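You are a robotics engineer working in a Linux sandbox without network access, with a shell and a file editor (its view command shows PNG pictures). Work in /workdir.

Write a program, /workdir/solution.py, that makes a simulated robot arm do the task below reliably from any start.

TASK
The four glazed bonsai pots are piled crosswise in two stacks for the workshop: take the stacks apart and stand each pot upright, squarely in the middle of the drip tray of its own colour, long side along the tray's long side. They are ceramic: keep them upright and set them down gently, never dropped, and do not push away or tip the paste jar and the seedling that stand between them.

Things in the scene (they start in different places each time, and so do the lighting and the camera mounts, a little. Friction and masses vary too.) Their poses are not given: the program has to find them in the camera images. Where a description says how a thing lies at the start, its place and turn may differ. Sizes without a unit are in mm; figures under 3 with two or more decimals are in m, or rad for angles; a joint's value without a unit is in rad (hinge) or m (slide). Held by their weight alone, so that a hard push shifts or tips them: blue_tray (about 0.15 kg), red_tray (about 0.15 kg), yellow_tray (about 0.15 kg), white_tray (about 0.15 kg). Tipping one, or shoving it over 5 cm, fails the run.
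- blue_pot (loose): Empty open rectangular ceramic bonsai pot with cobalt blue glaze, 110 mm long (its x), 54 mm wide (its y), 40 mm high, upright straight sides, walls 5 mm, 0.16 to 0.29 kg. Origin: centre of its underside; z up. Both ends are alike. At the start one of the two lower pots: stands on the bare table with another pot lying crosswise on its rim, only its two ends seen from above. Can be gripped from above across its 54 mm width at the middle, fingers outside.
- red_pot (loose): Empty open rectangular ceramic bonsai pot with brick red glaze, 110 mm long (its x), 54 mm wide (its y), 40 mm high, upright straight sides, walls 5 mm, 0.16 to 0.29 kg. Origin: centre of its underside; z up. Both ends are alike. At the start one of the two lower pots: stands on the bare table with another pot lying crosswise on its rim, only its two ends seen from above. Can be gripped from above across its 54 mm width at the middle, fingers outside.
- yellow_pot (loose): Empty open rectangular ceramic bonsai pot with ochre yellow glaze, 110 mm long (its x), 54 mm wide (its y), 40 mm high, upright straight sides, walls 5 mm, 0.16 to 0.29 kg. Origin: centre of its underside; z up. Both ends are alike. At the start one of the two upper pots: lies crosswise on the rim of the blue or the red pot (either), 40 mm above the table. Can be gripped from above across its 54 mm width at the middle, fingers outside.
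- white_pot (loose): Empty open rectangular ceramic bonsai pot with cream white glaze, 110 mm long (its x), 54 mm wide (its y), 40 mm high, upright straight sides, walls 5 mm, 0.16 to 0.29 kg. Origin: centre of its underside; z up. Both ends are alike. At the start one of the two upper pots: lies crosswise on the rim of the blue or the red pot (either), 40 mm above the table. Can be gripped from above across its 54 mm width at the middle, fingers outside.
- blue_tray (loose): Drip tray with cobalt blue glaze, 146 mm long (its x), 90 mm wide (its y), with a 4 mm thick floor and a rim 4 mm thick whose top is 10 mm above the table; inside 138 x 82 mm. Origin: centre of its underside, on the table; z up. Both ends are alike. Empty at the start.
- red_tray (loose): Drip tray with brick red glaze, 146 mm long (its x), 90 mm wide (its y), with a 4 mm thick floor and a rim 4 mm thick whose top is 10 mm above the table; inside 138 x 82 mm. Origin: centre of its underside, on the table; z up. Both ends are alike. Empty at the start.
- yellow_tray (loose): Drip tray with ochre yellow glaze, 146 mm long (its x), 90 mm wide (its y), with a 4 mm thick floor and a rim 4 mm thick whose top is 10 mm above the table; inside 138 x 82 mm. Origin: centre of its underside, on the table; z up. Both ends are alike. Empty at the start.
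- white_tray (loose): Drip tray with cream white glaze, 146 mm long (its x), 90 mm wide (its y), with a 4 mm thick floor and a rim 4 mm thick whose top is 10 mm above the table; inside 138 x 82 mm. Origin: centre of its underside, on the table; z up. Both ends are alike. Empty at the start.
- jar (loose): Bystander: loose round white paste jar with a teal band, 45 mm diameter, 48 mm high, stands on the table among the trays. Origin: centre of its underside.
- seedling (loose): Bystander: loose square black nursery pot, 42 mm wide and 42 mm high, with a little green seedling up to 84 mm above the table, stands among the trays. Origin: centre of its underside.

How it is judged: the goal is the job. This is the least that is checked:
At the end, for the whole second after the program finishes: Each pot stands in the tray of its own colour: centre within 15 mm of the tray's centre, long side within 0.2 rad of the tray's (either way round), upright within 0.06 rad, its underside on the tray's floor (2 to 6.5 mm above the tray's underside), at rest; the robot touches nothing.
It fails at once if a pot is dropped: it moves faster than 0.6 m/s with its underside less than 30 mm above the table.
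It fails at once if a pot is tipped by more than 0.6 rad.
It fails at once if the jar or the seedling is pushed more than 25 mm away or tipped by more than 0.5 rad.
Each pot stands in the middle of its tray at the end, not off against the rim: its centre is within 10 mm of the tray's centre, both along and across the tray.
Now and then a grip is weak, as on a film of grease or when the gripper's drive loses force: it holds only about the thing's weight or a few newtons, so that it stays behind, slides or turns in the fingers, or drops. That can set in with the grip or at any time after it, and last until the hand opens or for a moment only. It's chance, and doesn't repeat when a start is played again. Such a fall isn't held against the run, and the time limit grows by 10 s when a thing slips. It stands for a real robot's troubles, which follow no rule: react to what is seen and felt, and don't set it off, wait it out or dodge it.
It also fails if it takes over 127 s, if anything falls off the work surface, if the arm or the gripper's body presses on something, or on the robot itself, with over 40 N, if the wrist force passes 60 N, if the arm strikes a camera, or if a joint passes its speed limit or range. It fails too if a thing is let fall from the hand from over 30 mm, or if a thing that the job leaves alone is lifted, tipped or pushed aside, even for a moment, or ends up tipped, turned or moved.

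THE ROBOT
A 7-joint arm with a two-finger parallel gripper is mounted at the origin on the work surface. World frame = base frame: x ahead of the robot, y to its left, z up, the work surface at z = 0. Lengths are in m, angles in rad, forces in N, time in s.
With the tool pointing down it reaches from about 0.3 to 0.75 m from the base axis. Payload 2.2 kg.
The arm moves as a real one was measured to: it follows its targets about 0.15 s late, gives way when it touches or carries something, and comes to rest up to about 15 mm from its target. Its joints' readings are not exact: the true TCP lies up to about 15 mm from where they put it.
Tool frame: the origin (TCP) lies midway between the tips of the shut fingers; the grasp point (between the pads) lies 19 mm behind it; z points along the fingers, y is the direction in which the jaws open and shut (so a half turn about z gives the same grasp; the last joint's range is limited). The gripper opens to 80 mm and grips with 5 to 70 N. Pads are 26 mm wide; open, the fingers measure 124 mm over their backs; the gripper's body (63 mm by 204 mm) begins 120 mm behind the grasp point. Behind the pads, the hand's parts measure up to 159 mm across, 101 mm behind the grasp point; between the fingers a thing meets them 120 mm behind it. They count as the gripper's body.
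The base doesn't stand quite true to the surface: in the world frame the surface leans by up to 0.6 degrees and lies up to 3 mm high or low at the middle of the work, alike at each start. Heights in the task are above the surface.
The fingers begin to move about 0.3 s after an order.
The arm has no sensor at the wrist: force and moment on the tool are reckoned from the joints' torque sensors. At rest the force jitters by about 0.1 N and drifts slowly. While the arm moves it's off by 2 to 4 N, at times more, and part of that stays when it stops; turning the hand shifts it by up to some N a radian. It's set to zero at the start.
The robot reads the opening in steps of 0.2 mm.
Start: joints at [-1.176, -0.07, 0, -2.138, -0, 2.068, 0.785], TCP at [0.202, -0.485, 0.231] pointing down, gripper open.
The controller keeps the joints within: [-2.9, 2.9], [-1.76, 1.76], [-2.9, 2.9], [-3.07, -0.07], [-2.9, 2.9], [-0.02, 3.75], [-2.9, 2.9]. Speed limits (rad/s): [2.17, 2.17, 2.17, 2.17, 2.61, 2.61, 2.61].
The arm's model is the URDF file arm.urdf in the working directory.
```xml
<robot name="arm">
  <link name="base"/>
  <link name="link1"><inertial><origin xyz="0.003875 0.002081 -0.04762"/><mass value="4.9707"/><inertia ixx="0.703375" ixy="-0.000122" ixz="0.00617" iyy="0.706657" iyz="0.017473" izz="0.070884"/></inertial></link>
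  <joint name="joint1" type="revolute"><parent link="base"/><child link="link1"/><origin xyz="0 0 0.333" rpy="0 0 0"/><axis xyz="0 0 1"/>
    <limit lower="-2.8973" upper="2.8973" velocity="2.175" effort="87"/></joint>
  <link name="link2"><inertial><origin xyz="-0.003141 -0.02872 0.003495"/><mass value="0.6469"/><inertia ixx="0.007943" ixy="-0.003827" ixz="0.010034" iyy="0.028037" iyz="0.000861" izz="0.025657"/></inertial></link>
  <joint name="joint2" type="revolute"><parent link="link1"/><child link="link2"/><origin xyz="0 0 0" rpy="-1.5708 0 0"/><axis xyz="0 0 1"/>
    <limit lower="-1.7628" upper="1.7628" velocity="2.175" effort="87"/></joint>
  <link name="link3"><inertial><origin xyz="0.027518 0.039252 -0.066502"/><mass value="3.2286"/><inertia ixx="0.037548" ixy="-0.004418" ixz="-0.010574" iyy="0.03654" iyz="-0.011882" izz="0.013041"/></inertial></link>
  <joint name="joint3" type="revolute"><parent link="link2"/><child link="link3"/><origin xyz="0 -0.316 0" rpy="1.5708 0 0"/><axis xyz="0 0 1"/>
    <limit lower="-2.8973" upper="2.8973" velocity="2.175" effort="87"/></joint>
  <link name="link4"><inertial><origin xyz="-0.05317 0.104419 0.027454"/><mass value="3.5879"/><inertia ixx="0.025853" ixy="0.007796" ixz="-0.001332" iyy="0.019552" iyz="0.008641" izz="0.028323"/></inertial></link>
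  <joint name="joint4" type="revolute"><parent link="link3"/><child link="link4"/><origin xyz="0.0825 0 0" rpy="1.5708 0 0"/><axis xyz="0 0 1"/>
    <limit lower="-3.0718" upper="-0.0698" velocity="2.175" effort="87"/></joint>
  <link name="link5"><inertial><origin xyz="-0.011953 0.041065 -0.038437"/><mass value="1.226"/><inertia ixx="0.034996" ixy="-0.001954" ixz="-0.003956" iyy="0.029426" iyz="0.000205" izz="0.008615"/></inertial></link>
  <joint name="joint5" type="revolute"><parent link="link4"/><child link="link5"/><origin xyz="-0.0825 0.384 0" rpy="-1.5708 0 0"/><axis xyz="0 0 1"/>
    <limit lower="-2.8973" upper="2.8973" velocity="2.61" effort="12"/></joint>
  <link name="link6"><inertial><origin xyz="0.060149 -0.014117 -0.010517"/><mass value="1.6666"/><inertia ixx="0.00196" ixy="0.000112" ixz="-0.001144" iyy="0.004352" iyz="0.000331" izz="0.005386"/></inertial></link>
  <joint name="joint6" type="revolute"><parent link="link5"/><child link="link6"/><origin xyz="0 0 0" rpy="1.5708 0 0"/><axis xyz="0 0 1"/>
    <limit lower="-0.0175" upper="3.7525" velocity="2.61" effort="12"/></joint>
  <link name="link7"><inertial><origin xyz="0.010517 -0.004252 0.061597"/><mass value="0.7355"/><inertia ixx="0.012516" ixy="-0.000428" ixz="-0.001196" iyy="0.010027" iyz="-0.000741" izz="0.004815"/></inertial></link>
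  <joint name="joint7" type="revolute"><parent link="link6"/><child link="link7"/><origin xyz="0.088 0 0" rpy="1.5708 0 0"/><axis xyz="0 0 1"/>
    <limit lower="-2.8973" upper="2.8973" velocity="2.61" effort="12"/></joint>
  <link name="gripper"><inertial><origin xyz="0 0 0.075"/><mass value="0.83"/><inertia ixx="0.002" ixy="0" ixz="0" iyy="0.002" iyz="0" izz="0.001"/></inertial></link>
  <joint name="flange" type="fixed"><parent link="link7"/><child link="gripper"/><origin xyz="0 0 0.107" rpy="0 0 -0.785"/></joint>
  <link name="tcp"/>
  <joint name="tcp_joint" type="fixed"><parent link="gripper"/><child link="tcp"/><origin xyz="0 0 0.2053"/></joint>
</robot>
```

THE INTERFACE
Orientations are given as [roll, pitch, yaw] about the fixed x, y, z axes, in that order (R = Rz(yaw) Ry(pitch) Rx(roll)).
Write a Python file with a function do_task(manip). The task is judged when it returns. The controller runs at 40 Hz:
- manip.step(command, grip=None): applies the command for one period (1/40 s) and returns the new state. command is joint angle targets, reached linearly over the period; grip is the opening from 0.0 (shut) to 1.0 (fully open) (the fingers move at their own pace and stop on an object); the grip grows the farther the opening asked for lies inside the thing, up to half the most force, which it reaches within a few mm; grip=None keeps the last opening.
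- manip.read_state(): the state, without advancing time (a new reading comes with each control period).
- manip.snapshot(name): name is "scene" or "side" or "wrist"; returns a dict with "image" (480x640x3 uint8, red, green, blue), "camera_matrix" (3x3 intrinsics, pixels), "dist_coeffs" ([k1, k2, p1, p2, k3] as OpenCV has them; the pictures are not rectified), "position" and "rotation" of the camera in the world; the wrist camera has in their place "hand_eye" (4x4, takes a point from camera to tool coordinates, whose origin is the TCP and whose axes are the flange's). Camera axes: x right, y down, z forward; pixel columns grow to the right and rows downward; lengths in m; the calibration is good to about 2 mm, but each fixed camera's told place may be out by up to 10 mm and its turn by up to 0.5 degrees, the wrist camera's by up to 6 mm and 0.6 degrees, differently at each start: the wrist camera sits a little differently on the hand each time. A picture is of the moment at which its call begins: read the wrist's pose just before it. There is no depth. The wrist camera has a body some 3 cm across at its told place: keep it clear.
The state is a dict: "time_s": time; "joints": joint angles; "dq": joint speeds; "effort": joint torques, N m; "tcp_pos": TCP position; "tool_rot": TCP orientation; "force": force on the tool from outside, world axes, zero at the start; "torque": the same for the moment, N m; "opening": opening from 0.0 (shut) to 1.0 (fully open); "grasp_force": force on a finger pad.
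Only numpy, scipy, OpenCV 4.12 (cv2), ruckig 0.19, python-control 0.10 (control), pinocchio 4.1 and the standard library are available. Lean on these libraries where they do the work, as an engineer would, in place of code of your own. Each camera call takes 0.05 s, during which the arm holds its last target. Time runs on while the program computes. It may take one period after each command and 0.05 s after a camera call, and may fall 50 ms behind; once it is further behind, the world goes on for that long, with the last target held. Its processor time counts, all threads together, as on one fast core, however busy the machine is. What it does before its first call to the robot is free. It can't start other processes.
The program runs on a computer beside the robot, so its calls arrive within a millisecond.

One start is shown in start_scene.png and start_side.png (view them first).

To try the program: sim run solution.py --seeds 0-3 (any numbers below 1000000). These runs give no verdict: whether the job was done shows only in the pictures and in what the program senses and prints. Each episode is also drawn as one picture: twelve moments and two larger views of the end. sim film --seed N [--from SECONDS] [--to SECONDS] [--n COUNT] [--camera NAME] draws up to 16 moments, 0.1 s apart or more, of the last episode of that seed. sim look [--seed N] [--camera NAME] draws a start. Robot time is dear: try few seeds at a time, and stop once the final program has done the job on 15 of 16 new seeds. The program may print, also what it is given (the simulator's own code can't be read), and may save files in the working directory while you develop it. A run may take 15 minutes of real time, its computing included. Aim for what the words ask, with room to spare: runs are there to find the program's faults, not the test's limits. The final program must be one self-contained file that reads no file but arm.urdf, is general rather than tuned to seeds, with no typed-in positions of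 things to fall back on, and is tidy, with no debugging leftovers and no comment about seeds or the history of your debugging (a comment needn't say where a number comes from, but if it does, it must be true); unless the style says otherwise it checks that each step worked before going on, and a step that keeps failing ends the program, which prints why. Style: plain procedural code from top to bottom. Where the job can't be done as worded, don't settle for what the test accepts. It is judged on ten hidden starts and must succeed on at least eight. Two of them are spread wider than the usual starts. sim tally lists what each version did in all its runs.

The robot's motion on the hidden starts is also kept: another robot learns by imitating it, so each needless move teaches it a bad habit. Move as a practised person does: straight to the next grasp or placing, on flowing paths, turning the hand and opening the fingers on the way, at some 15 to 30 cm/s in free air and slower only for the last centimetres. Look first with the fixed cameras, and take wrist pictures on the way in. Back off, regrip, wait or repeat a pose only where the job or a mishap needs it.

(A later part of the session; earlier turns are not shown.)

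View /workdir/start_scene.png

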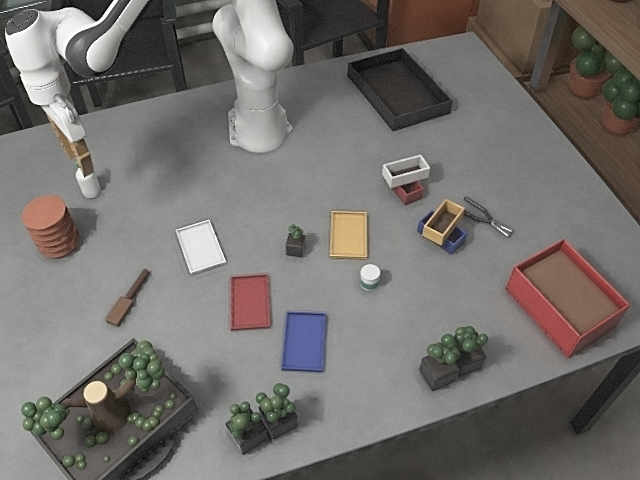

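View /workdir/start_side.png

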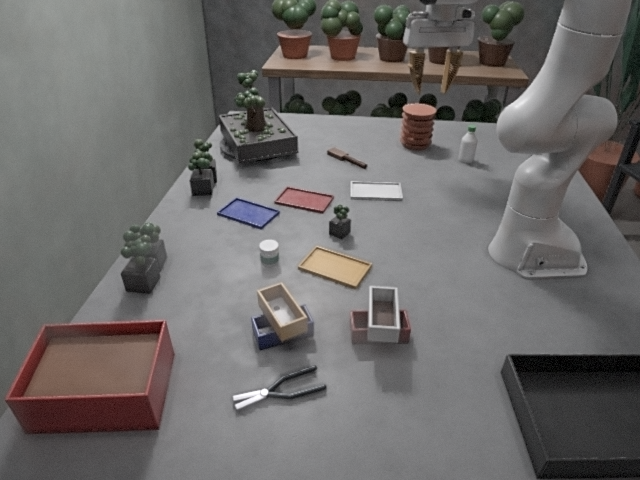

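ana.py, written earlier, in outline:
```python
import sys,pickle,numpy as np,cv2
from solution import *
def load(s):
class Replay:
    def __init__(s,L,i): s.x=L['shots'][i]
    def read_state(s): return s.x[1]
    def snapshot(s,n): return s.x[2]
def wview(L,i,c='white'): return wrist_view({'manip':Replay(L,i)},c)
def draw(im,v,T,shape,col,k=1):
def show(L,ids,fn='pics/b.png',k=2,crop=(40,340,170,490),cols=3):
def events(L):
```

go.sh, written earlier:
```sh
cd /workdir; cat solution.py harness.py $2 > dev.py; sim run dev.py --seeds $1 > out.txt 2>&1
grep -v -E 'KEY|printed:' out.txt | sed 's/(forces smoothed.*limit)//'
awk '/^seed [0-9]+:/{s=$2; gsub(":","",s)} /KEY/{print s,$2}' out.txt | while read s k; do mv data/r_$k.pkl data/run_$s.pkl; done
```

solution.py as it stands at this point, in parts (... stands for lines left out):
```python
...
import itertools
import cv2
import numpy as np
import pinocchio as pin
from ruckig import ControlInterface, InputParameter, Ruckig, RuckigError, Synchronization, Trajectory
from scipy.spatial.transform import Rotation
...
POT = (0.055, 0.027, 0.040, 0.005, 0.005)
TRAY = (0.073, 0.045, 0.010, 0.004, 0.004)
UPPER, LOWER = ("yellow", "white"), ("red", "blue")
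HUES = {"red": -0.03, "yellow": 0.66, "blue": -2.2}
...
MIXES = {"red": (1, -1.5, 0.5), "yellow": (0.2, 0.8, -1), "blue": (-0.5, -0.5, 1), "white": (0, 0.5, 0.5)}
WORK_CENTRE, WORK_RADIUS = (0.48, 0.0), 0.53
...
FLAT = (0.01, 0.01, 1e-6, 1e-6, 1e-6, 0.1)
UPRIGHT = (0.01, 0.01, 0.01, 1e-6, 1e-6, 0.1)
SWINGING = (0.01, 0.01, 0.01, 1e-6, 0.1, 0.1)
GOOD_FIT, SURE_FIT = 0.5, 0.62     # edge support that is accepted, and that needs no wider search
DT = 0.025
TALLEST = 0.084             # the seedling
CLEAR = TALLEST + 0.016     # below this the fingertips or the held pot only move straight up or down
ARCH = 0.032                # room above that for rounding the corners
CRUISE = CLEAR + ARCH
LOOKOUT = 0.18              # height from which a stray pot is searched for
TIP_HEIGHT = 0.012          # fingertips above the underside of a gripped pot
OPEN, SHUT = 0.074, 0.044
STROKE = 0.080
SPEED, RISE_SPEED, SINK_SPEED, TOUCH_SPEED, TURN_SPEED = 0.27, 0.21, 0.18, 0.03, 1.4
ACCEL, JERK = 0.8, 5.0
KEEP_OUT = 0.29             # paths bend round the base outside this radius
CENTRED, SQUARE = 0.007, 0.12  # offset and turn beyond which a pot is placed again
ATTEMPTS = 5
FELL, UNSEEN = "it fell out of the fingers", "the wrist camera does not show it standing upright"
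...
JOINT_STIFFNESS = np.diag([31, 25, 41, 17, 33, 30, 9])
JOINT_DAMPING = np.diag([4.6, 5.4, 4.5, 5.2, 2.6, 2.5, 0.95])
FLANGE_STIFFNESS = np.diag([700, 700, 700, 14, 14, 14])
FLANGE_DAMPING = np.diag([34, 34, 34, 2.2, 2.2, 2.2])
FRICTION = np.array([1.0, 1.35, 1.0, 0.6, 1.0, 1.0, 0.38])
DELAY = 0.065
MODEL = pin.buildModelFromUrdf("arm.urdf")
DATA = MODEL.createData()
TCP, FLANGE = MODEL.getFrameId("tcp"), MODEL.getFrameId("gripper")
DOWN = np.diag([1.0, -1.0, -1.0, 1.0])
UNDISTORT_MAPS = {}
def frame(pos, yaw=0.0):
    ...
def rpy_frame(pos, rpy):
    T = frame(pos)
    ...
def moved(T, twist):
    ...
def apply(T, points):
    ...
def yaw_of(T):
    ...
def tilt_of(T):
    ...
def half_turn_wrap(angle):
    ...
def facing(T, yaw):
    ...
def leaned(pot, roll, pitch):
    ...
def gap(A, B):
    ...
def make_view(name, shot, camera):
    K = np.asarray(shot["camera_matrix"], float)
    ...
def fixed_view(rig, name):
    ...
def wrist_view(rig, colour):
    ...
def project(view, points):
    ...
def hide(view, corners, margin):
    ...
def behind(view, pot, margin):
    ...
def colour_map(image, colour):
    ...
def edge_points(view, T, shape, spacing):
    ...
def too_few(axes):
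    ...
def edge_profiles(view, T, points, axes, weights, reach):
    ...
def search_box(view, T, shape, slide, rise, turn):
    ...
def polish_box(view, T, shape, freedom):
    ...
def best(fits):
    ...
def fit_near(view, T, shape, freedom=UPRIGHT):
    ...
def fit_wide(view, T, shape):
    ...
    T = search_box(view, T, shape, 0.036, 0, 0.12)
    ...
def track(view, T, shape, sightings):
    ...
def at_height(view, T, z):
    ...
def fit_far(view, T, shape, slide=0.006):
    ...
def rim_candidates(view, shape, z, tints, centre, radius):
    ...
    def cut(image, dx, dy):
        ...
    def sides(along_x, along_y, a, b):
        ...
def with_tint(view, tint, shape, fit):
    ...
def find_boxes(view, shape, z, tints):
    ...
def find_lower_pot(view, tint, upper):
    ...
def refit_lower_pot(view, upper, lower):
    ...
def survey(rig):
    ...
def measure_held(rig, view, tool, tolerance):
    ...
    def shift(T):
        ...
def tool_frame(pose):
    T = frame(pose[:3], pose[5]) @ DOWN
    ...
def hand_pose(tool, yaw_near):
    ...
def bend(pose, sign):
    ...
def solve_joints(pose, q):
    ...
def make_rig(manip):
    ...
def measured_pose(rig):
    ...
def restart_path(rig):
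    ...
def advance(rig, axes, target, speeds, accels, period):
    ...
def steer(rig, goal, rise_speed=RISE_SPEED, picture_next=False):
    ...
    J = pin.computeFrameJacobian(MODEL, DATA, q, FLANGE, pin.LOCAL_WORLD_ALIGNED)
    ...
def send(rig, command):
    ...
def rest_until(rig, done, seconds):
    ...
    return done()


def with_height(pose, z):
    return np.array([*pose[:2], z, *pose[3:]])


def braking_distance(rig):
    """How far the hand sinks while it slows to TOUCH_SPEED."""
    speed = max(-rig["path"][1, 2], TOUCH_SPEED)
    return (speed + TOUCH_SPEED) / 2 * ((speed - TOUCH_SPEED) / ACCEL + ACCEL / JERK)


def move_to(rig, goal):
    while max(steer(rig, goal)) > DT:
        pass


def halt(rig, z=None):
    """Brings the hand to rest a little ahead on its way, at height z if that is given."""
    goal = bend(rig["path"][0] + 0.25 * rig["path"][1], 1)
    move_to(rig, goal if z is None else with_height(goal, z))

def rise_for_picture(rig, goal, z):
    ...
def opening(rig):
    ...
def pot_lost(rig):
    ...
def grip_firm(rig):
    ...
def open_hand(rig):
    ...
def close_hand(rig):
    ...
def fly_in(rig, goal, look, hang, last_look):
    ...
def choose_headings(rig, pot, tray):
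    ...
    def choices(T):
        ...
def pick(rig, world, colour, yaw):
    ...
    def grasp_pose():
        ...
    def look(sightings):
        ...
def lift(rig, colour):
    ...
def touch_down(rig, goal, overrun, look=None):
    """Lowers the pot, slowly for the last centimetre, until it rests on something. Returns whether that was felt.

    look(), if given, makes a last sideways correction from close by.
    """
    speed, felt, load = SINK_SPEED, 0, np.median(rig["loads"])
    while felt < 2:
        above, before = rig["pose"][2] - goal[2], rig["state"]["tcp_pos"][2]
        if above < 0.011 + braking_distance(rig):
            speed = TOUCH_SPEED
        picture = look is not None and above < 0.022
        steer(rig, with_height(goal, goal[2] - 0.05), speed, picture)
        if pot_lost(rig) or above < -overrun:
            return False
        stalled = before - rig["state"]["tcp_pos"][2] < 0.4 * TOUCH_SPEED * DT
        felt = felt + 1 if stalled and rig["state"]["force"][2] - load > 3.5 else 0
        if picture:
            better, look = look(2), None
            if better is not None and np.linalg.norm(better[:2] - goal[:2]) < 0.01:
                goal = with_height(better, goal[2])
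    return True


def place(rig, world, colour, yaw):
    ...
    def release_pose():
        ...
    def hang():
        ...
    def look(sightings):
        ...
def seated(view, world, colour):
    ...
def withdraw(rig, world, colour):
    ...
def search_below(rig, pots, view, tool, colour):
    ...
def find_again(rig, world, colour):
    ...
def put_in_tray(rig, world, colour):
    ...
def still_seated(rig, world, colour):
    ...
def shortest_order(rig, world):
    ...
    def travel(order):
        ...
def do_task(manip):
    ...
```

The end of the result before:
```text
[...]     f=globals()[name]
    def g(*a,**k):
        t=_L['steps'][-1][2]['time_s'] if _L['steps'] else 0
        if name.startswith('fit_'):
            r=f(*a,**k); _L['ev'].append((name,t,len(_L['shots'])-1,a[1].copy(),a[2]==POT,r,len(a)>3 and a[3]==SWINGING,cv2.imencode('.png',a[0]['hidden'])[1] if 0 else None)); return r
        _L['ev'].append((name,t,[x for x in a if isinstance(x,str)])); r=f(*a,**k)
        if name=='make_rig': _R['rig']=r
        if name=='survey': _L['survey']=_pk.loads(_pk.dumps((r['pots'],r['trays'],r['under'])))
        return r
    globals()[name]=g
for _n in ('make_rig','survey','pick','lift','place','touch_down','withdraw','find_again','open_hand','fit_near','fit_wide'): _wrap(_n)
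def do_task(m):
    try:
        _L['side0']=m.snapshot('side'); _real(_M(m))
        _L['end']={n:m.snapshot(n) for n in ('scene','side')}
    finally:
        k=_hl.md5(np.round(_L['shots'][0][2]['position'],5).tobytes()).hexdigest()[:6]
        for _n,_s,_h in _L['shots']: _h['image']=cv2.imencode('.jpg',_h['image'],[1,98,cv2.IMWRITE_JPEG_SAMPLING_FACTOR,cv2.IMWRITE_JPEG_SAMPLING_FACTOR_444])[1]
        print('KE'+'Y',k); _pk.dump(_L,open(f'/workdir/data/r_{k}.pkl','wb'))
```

```bash
cd /workdir && bash go.sh 212; python - <<'E'
from ana import *
L=load(212)
F=np.array([x[2]['force'] for x in L['steps']]);t=np.array([x[2]['time_s'] for x in L['steps']])
n=np.linalg.norm(F,axis=1)
for i in np.flatnonzero(n>11): print(round(t[i],2),F[i],L['steps'][i][2]['tcp_pos']*1e3)
print([(e[0],round(e[1],2),e[2]) for e in L['ev'] if not e[0].startswith('fit')])
E
```

```text
seed 212: ran (33.37 s, 0.97 s of it while the program computed)
  peaks : {'wrist_N': 30.75, 'joint_speed': 0.78}
    all four pots stand in their trays
seed 212 drawn, picture: /workdir/pics/film_61_212.png
1 run
9.55 [-6.3  1.9  9.8] [ 657.1 -262.2   20.2]
16.23 [-6.   1.7 10. ] [544.5 -76.4  15.5]
22.58 [-20.8  -3.1  54.6] [439.2  36.9  10.7]
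22.6 [-6.9 -1.8 14.9] [440.6  37.3  10.8]
22.68 [-5.1 -1.4 13.8] [443.2  38.2  11.2]
22.7 [-4.3 -0.2 10.4] [443.2  38.2  11.2]
22.72 [-4.6 -0.7 11.4] [443.2  38.2  11.2]
22.75 [-4.  -0.4 12.4] [443.2  38.2  11.2]
22.78 [-4.8 -0.4 14.7] [443.2  38.2  11.1]
[('make_rig', 0, []), ('survey', 0, []), ('pick', 0, ['yellow']), ('lift', 5.5, ['yellow']), ('place', 5.88, ['yellow']), ('touch_down', 8.78, []), ('open_hand', 9.6, []), ('withdraw', 10.07, ['yellow']), ('pick', 10.53, ['white']), ('lift', 13.53, ['white']), ('place', 13.9, ['white']), ('touch_down', 15.43, []), ('open_hand', 16.38, []), ('withdraw', 16.85, ['white']), ('pick', 17.3, ['blue']), ('lift', 19.8, ['blue']), ('place', 20.18, ['blue']), ('touch_down', 22.15, []), ('open_hand', 22.7, []), ('withdraw', 23.18, ['blue']), ('pick', 23.62, ['red']), ('lift', 26.38, ['red']), ('place', 26.75, ['red']), ('touch_down', 29.68, []), ('open_hand', 30.45, []), ('withdraw', 30.93, ['red'])]
```

```bash
cd /workdir && python ana.py 212 | awk '/^pick 17.3/,/^pick 23/'; python - <<'E'
from ana import *
L=load(212)
for x in L['steps']:
    s=x[2]
    if 22.0<s['time_s']<22.8: print(round(s['time_s'],3),s['tcp_pos']*1e3,x[3][2]*1e3,s['force'])
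ids=sorted({e[2] for e in L['ev'] if e[0].startswith('fit') and 19<e[1]<23.7})
print(ids); show(L,ids[-9:])
E
```

View /workdir/pics/b.png

```text
pick 17.3 ['blue']
   18.02 #22 pot  0.90 [552.3 144.8  -3.3] -1.120 tcp [548.1  12.8 133.6]
      (wide, from [555.4 138.9  -0.4] )
   18.32 #23 pot  0.85 [558.6 146.9   2.2] -1.140 tcp [550.9  75.4 133.1]
      (wide, from [552.3 144.8  -3.3] )
   18.62 #24 pot  0.90 [562.3 147.7   0.3] -1.114 tcp [554.2 134.2 130.6]
   18.93 #25 pot  0.90 [563.  146.6  -0.9] -1.101 tcp [559.1 147.1  84.2]
lift 19.8 ['blue']
   20.18 #26 held 0.92 [-3.2 -2.5  9.3] [0. 1.]
place 20.18 ['blue']
   20.98 #27 held 0.91 [-3.3 -2.7  9.5] [-0.   1.1]
   20.98 #27 tray 0.65 [438.8  33.8  -3.2] 0.297 tcp [507.6 102.5 139.4]
      (wide, from [430.9  41.5   0. ] )
   21.27 #28 held 0.92 [-3.4 -2.8  9.6] [-0.   1.1]
   21.27 #28 tray 0.75 [435.3  32.4  -9.5] 0.282 tcp [475.6  73.2 141.3]
      (wide, from [438.8  33.8  -3.2] )
   21.57 #29 held 0.81 [-3.1 -2.7  9.1] [0.  0.9]
   21.57 #29 tray 0.88 [434.1  32.3  -1.3] 0.267 tcp [457.2  49.7 141.2]
   21.88 #30 held 0.79 [-3.1 -2.8  9.1] [0. 1.]
   21.88 #30 tray 0.87 [433.3  32.9  -3.3] 0.259 tcp [441.3  33.4 126.3]
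   22.15 #31 held 0.80 [-2.7 -2.9  8.5] [-0.   0.7]
   22.15 #31 tray 1.01 [433.9  36.3  -1.4] 0.269 tcp [436.9  30.6  77.1]
touch_down 22.15 []
   22.40 #32 held 0.75 [-2.6 -2.9  8.4] [-0.   0.7]
   22.40 #32 tray 1.03 [433.4  38.   -2.1] 0.267 tcp [439.   34.3  41.2]
open_hand 22.7 []
withdraw 23.18 ['blue']
   23.62 #33 pot  0.64 [439.4  38.5   1.9] 0.247 tcp [447.2  38.4  45.2]
   23.62 #33 tray 0.94 [433.3  36.7  -2.1] 0.264 tcp [447.2  38.4  45.2]
pick 23.62 ['red']
22.025 [435.5  28.9  97.8] 86.81432390640236 [-4.6 -1.  -3.1]
22.05 [435.4  29.   93.2] 82.79108092854652 [-4.5 -1.1 -3.2]
22.075 [435.7  29.4  88.9] 78.87600117229829 [-2.9 -0.4 -3.6]
22.1 [436.   29.8  84.8] 75.06908463765764 [-3.  -0.6 -2.6]
22.125 [436.4  30.3  80.8] 71.37033132462462 [-2.3  0.8 -3. ]
22.15 [436.9  30.6  77.1] 67.77974123319918 [-4.4  2.7 -4.8]
22.225 [438.2  31.3  66.3] 57.3053496249999 [-4.3  1.2 -2.2]
22.25 [438.5  31.4  62.8] 53.66564266666656 [-2.7 -0.2 -2.9]
22.275 [438.7  31.5  59.3] 49.82159895833322 [-3.5  1.4 -2. ]
22.3 [438.7  31.6  56. ] 45.72113495833333 [-2.3 -0.  -3.3]
22.325 [438.7  31.9  52.7] 41.41633316666667 [-1.4 -2.  -2.5]
22.35 [438.8  32.5  49.1] 36.985319624999995 [-1.8 -1.7 -1.5]
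22.375 [438.9  33.4  45.3] 32.506219333333334 [-3.9 -0.5 -1.3]
22.4 [439.   34.3  41.2] 28.057157291666666 [-3.9 -0.5 -1.1]
22.475 [439.   36.3  27.7] 15.671450666666559 [-1.6  2.7 -2.9]
22.5 [439.   36.5  22.9] 12.123791624999908 [-1.3  0.7 -1.3]
22.525 [438.8  36.5  18.2] 8.996795833333252 [-2.8  0.4 -2.5]
22.55 [438.6  36.5  13.7] 6.3561639845552875 [-3.4  0.  -2.8]
22.575 [439.2  36.9  10.7] 4.205434647365929 [-20.8  -3.1  54.6]
22.6 [440.6  37.3  10.8] 2.482922056506825 [-6.9 -1.8 14.9]
22.625 [442.3  37.7  11.5] 1.1105081996107806 [ 0.2  0.2 -2.9]
22.65 [443.1  38.   11.5] 0.010068076677797154 [-1.5 -1.1 -0.6]
22.675 [443.2  38.2  11.2] -0.8965233122921268 [-5.1 -1.4 13.8]
22.7 [443.2  38.2  11.2] -1.6873909672989895 [-4.3 -0.2 10.4]
22.725 [443.2  38.2  11.2] -1.6873909672989895 [-4.6 -0.7 11.4]
22.75 [443.2  38.2  11.2] -1.6873909672989895 [-4.  -0.4 12.4]
22.775 [443.2  38.2  11.1] -1.6873909672989895 [-4.8 -0.4 14.7]
[26, 27, 28, 29, 30, 31, 32, 33]
```

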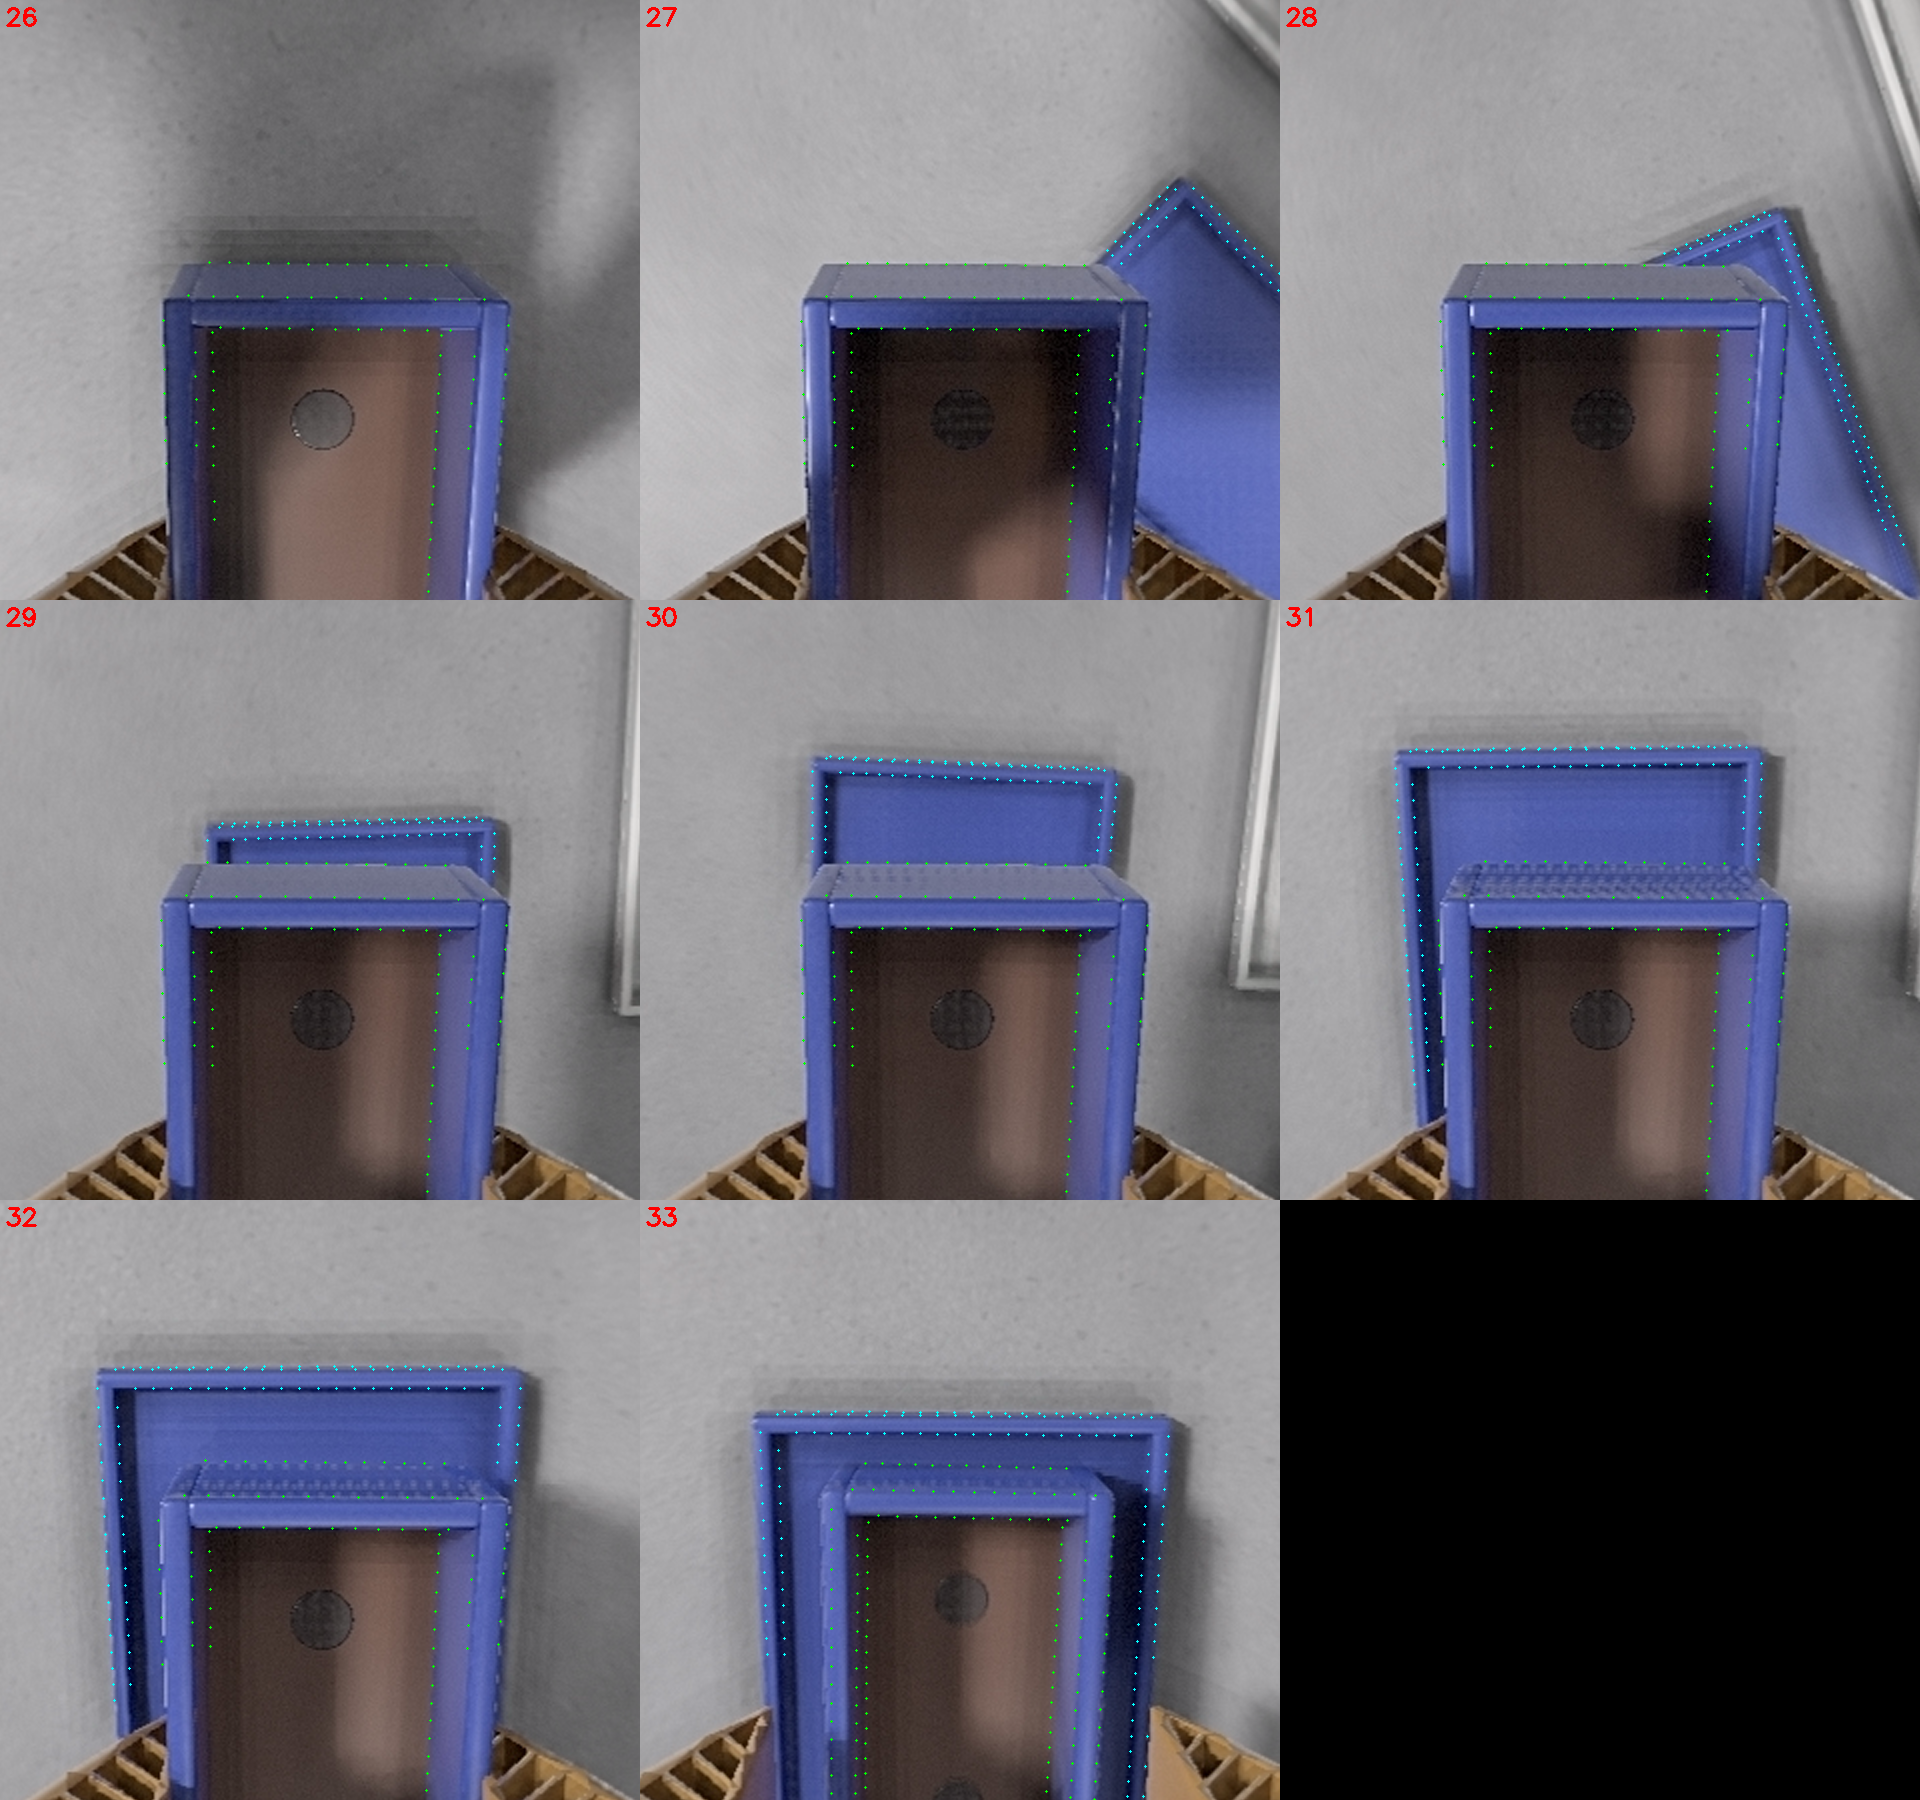

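```bash
cd /workdir && cat > td.py <<'E'
import sys,pickle,numpy as np
for s in sys.argv[1:]:
    L=pickle.load(open(f'data/run_{s}.pkl','rb'))
    t=np.array([x[2]['time_s'] for x in L['steps']]); z=np.array([x[2]['tcp_pos'][2] for x in L['steps']]); r=np.array([x[3][2] for x in L['steps']]); F=np.array([x[2]['force'][2] for x in L['steps']])
    ev=[e for e in L['ev'] if not e[0].startswith('fit')]; out=[]
    for a,b in zip(ev,ev[1:]):
        if a[0]!='touch_down': continue
        i=np.flatnonzero((t>a[1])&(t<=b[1]))
        if len(i)<6: continue
        zc=z[i[-1]]; vr=-np.diff(r)/np.diff(t); v=-np.diff(z)/np.diff(t)
        k=i[np.argmax(z[i]<zc+0.0007)]
        slow=[j for j in i[3:] if vr[j-1]<0.034]
        out.append(f"v{v[k-2]*100:4.1f} room{(r[slow[0]]-zc)*1e3 if slow else -99:5.1f} T{b[1]-a[1]:.2f} F{F[i].max():3.0f}")
    print(s,' | '.join(out))
E
python td.py 200 201 202 203 204 205 206 207 212; cat plant.py; ls data | head -50; cat t7.py | head -60
```

```text
200 v 3.5 room 10.5 T0.90 F  7 | v 3.2 room  6.9 T0.82 F  9 | v 4.1 room 10.1 T0.93 F  6 | v 3.8 room  9.3 T0.88 F 10
201 v 3.4 room  9.8 T0.88 F 19 | v 3.0 room  9.0 T0.90 F 14 | v 2.4 room  5.7 T0.80 F 15 | v 3.9 room  9.7 T0.88 F 15
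202 v 3.7 room 13.1 T0.95 F 19 | v 3.7 room  9.1 T0.88 F 12 | v 3.1 room  9.7 T1.00 F  6 | v 2.8 room 10.3 T0.93 F  5
203 v 3.6 room  7.7 T0.83 F  6 | v 3.8 room 10.7 T0.93 F 10 | v 3.3 room 12.4 T1.03 F 11 | v 4.0 room 11.2 T0.92 F 10
204 v 3.7 room 10.3 T0.88 F  7 | v 3.6 room 10.6 T0.90 F 19 | v 3.7 room 11.8 T1.02 F  9 | v 4.0 room 10.7 T0.93 F 18
205 v 3.9 room 10.9 T0.90 F  5 | v 3.5 room  9.3 T0.85 F 12 | v 3.6 room 12.9 T1.02 F 14 | v 3.6 room  8.4 T0.88 F  6
206 v 2.9 room  7.4 T0.83 F 11 | v 3.0 room  8.1 T0.82 F 15 | v 3.0 room 12.0 T0.95 F  7 | v 3.8 room  8.7 T0.82 F 13
207 v 3.9 room 10.1 T0.88 F  9 | v 3.7 room  9.3 T0.85 F  9 | v 1.9 room  5.9 T0.80 F  6 | v 3.7 room  9.5 T0.85 F 11
212 v 3.4 room  7.7 T0.82 F 10 | v 3.5 room  9.0 T0.95 F 10 | v18.0 room-12.9 T0.55 F 55 | v 1.9 room  5.1 T0.77 F  5
import numpy as np,pinocchio as pin,pickle
M=pin.buildModelFromUrdf('arm.urdf');D=M.createData();H=0.005
FID=M.getFrameId('gripper')
def unpack(x): e=np.exp(x[:25]); return e[:7],e[7:14],e[14:21],x[25],abs(x[26]),x[27:34],np.repeat(e[21:23],3),np.repeat(e[23:25],3)
def adv(q,v,c,P,G,ext=0):
    _,_,F,_,arm,bias,_,_=P; Mq,K,B=G
    v=np.linalg.solve(Mq+H*B+np.diag(H*F/np.sqrt(v*v+0.004**2)),Mq@v+H*(K@(c-q)+bias+ext))
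    return q+H*v,v
def mass(q,P):
    m=pin.crba(M,D,q); J=pin.computeFrameJacobian(M,D,q,FID,pin.LOCAL_WORLD_ALIGNED)
    return np.triu(m)+np.triu(m,1).T+P[4]*np.eye(7),np.diag(P[0])+J.T*P[6]@J,np.diag(P[1])+J.T*P[7]@J
def simulate(x,T,C,Q,DQ):
    P=unpack(x); tt=np.sort(np.r_[T,T-0.0249]); cc=np.empty((len(tt),7)); cc[1::2]=C; cc[0::2]=np.r_[C[:1],C[:-1]]
    i0=7; ts=np.arange(T[i0],T[-1]+H,H); c=np.array([np.interp(ts-P[3],tt,cc[:,j]) for j in range(7)]).T
    q,v=Q[i0].copy(),DQ[i0].copy(); out=[]
    for k in range(len(ts)):
        if k%10==0: Mq=mass(q,P)
        out.append(q); q,v=adv(q,v,c[k],P,Mq)
    out=np.array(out); return np.array([np.interp(T[i0:],ts,out[:,j]) for j in range(7)]).T-Q[i0:]
if __name__=='__main__':
    from scipy.optimize import least_squares
    np.set_printoptions(precision=4,suppress=True,linewidth=200)
    sets=pickle.load(open('data/sets.pkl','rb'))
    x0=np.r_[np.log([40,30,50,25,35,25,10,4,6,5,5,3,2,1,1,1,1,1,.7,.5,.3,750,15,37,2]),.06,.1,np.zeros(7)]
    r=least_squares(lambda x:np.r_[np.concatenate([simulate(x,*s[:4]).ravel() for s in sets]),0.003*(x-x0)],x0,diff_step=None,max_nfev=25,loss='soft_l1',f_scale=.004,x_scale=np.r_[np.ones(25),.03,.1,np.full(7,.3)])
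    P=unpack(r.x); print(*P,sep='\n'); np.save('data/plant.npy',r.x)
    for s in sets: print(simulate(r.x,*s[:4]).std(0))
ident.pkl
plant.npy
run_100.pkl
run_101.pkl
run_102.pkl
run_103.pkl
run_11.pkl
run_12.pkl
run_20.pkl
run_200.pkl
run_201.pkl
run_202.pkl
run_203.pkl
run_204.pkl
run_205.pkl
run_206.pkl
run_207.pkl
run_212.pkl
run_3.pkl
run_4.pkl
run_5.pkl
run_6.pkl
run_7.pkl
run_8.pkl
sets.pkl
start_0.pkl
start_1.pkl
start_10.pkl
start_11.pkl
start_12.pkl
start_13.pkl
start_14.pkl
start_15.pkl
start_16.pkl
start_17.pkl
start_18.pkl
start_19.pkl
start_2.pkl
start_20.pkl
start_21.pkl
start_22.pkl
start_23.pkl
start_3.pkl
start_4.pkl
start_5.pkl
start_6.pkl
start_7.pkl
start_8.pkl
start_9.pkl
from ana import *
import time
L=load(3); col=None; ev=[]; pots,trays,_=L['survey']; pots['red']=frame((.4514,-.0088,0),.62); n=0
for e in L['ev']:
    if e[0] in('pick','place','withdraw'): col=e[2][0]; mode=e[0]; n=0
    if e[0]=='fit_near':
        v,tool=wview(L,e[2],col); 
        if e[2] in (4,23,26,28): continue
        if not e[4]: v=behind(v,last,4)
        if e[6]: r=fit_near(v,e[3],POT,SWINGING)
        elif mode=='withdraw': r=fit_near(v,e[3] if e[4] else at_height(v,trays[col],last[2,3]-.004),POT if e[4] else TRAY,FLAT)
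        elif e[4]: r=fit_wide(v,pots[col] if e[2]<20 else e[3],POT); pots[col]=r[1]
        else: r=fit_wide(v,at_height(v,trays[col],0),TRAY); trays[col]=r[1] if r[0]>.5 else trays[col]
        if e[4]: last=r[1]
        e=e[:5]+(r,)+e[6:]
    ev.append(e)
L['ev']=ev; events(L)
```

```bash
cd /workdir && cp solution.py old_sol.py && python - <<'E'
s=open('solution.py').read()
a=s.index('def braking_distance'); b=s.index('def move_to')
s=s[:a]+'''def braking_distance(rig):
    """How far the hand sinks if it keeps on for one more step and then slows to TOUCH_SPEED."""
    period = DT + rig["manip"].read_state()["time_s"] - rig["state"]["time_s"]
    speed, accel = -rig["path"][1:, 2]
    easing = accel / JERK       # time until it gains no more speed
    peak = max(speed + accel * easing / 2, TOUCH_SPEED)
    return (peak * period + speed * easing + accel * easing ** 2 / 3
            + (peak + TOUCH_SPEED) / 2 * ((peak - TOUCH_SPEED) / ACCEL + ACCEL / JERK))


'''+s[b:]
open('solution.py','w').write(s)
E
cat > sw.py <<'E'
import numpy as np,sys,importlib
def trial(S,rng,margin):
    class M:
        t=0.
        def read_state(s): return {'time_s':s.t}
    m=M(); rig={'manip':m,'state':{'time_s':0.},'path':np.zeros((3,6)),'moves':{}}
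    rig['path'][0,2]=rng.uniform(.12,.135)
    def step(z,sp,pic):
        per=.025+m.t-rig['state']['time_s']; tg=np.zeros(6); tg[2]=z
        S.advance(rig,(2,),tg,[sp],[.8],per); m.t+=.025; rig['state']={'time_s':m.t}
        if pic: looked[0]=m.t; m.t+=.05+(.025 if rng.random()<.1 else 0)
    looked=[-rng.uniform(0,.27)]; t1=rng.uniform(0,1.); t2=rng.uniform(.3,.9); t3=t2+rng.choice([0,1])*rng.uniform(0,.3)
    while True:
        lu=m.t>t1 and not t2<m.t<t3; z=rig['path'][0,2]; last=lu and z<.062; since=m.t-looked[0]
        if last and since<.15: break
        step(0 if lu else .038,.18,last or since>.27)
    sp=.18; look=True; room=None; t0=m.t
    while rig['path'][0,2]>0:
        z=rig['path'][0,2]
        if z<margin+S.braking_distance(rig): sp=.03
        pic=look and z<.022; step(-.05,sp,pic); look=look and not pic
        if sp==.03 and room is None and -rig['path'][1,2]<.034 and abs(rig['path'][2,2])<.25: room=rig['path'][0,2]
    return (-1 if room is None else room*1e3),-rig['path'][1,2]*100,m.t-t0
for name,margin in (('old_sol',.011),('solution',.011),('solution',.009)):
    S=importlib.import_module(name); rng=np.random.default_rng(0)
    R=np.array([trial(S,rng,margin) for _ in range(3000)])
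    print(name,margin,'room',np.percentile(R[:,0],[0,1,5,50,95,100]).round(1),'v max',R[:,1].max().round(1),'hard',(R[:,1]>5).mean(),'T',np.percentile(R[:,2],[50,100]).round(2))
E
python sw.py
```

```text
old_sol 0.011 room [-1.  -1.  -1.  -1.  10.9 20.8] v max 17.9 hard 0.5326666666666666 T [0.47 0.95]
solution 0.011 room [-1.  -0.6  2.8 12.2 21.3 27.7] v max 5.6 hard 0.001 T [0.82 1.12]
solution 0.009 room [-1.  -1.  -0.  10.1 20.9 27.7] v max 5.6 hard 0.0026666666666666666 T [0.77 1.12]
```

```bash
cd /workdir && python - <<'E'
s=open('solution.py').read()
a=s.index('def braking_distance'); b=s.index('def move_to')
s=s[:a]+'''def braking_distance(rig):
    """How far the hand sinks while it slows to TOUCH_SPEED."""
    speed, accel = -rig["path"][1:, 2]
    easing = accel / JERK       # time until it gains no more speed
    peak = max(speed + accel * easing / 2, TOUCH_SPEED)
    slowing = (peak - TOUCH_SPEED) / ACCEL + ACCEL / JERK
    return speed * easing + accel * easing ** 2 / 3 + (peak + TOUCH_SPEED) / 2 * slowing


'''+s[b:]
s=s.replace("if above < 0.011 + braking_distance(rig):","if above < CREEP + braking_distance(rig):")
s=s.replace("steer(rig, with_height(goal, goal[2] - 0.05), speed, picture)","steer(rig, with_height(goal, goal[2] + CREEP), speed, picture)")
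s=s.replace("OPEN, SHUT = 0.074","CREEP = 0.012               # the last part of setting down, done at TOUCH_SPEED\nOPEN, SHUT = 0.074")
open('solution.py','w').write(s)
s=open('sw.py').read()
s=s.replace("step(-.05,sp,pic)","step(margin,sp,pic); up=max(up,rig['path'][1,2]); slow=min(slow,-rig['path'][1,2]) if z<.02 else slow").replace("t0=m.t\n","t0=m.t; up=0; slow=1\n").replace(",m.t-t0",",m.t-t0,slow*100")
s=s.replace("(('old_sol',.011),('solution',.011),('solution',.009))","(('solution',.011),('solution',.012))").replace(".round(2))",".round(2),'slowest',np.percentile(R[:,3],[0,5,50]).round(1))")
open('sw.py','w').write(s)
E
python sw.py; diff old_sol.py solution.py
```

```text
solution 0.011 room [ 2.6  9.6  9.7 10.4 11.5 15.6] v max 3.0 hard 0.0 T [0.77 1.07] slowest [2. 3. 3.]
solution 0.012 room [ 2.6 10.6 10.7 11.5 12.6 15.6] v max 3.0 hard 0.0 T [0.8  1.07] slowest [2. 3. 3.]
37a38
> CREEP = 0.012               # the last part of setting down, done at TOUCH_SPEED
579,580c580,584
<     speed = max(-rig["path"][1, 2], TOUCH_SPEED)
<     return (speed + TOUCH_SPEED) / 2 * ((speed - TOUCH_SPEED) / ACCEL + ACCEL / JERK)
---
>     speed, accel = -rig["path"][1:, 2]
>     easing = accel / JERK       # time until it gains no more speed
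>     peak = max(speed + accel * easing / 2, TOUCH_SPEED)
>     slowing = (peak - TOUCH_SPEED) / ACCEL + ACCEL / JERK
>     return speed * easing + accel * easing ** 2 / 3 + (peak + TOUCH_SPEED) / 2 * slowing
765c769
<         if above < 0.011 + braking_distance(rig):
---
>         if above < CREEP + braking_distance(rig):
768c772
<         steer(rig, with_height(goal, goal[2] - 0.05), speed, picture)
---
>         steer(rig, with_height(goal, goal[2] + CREEP), speed, picture)
```

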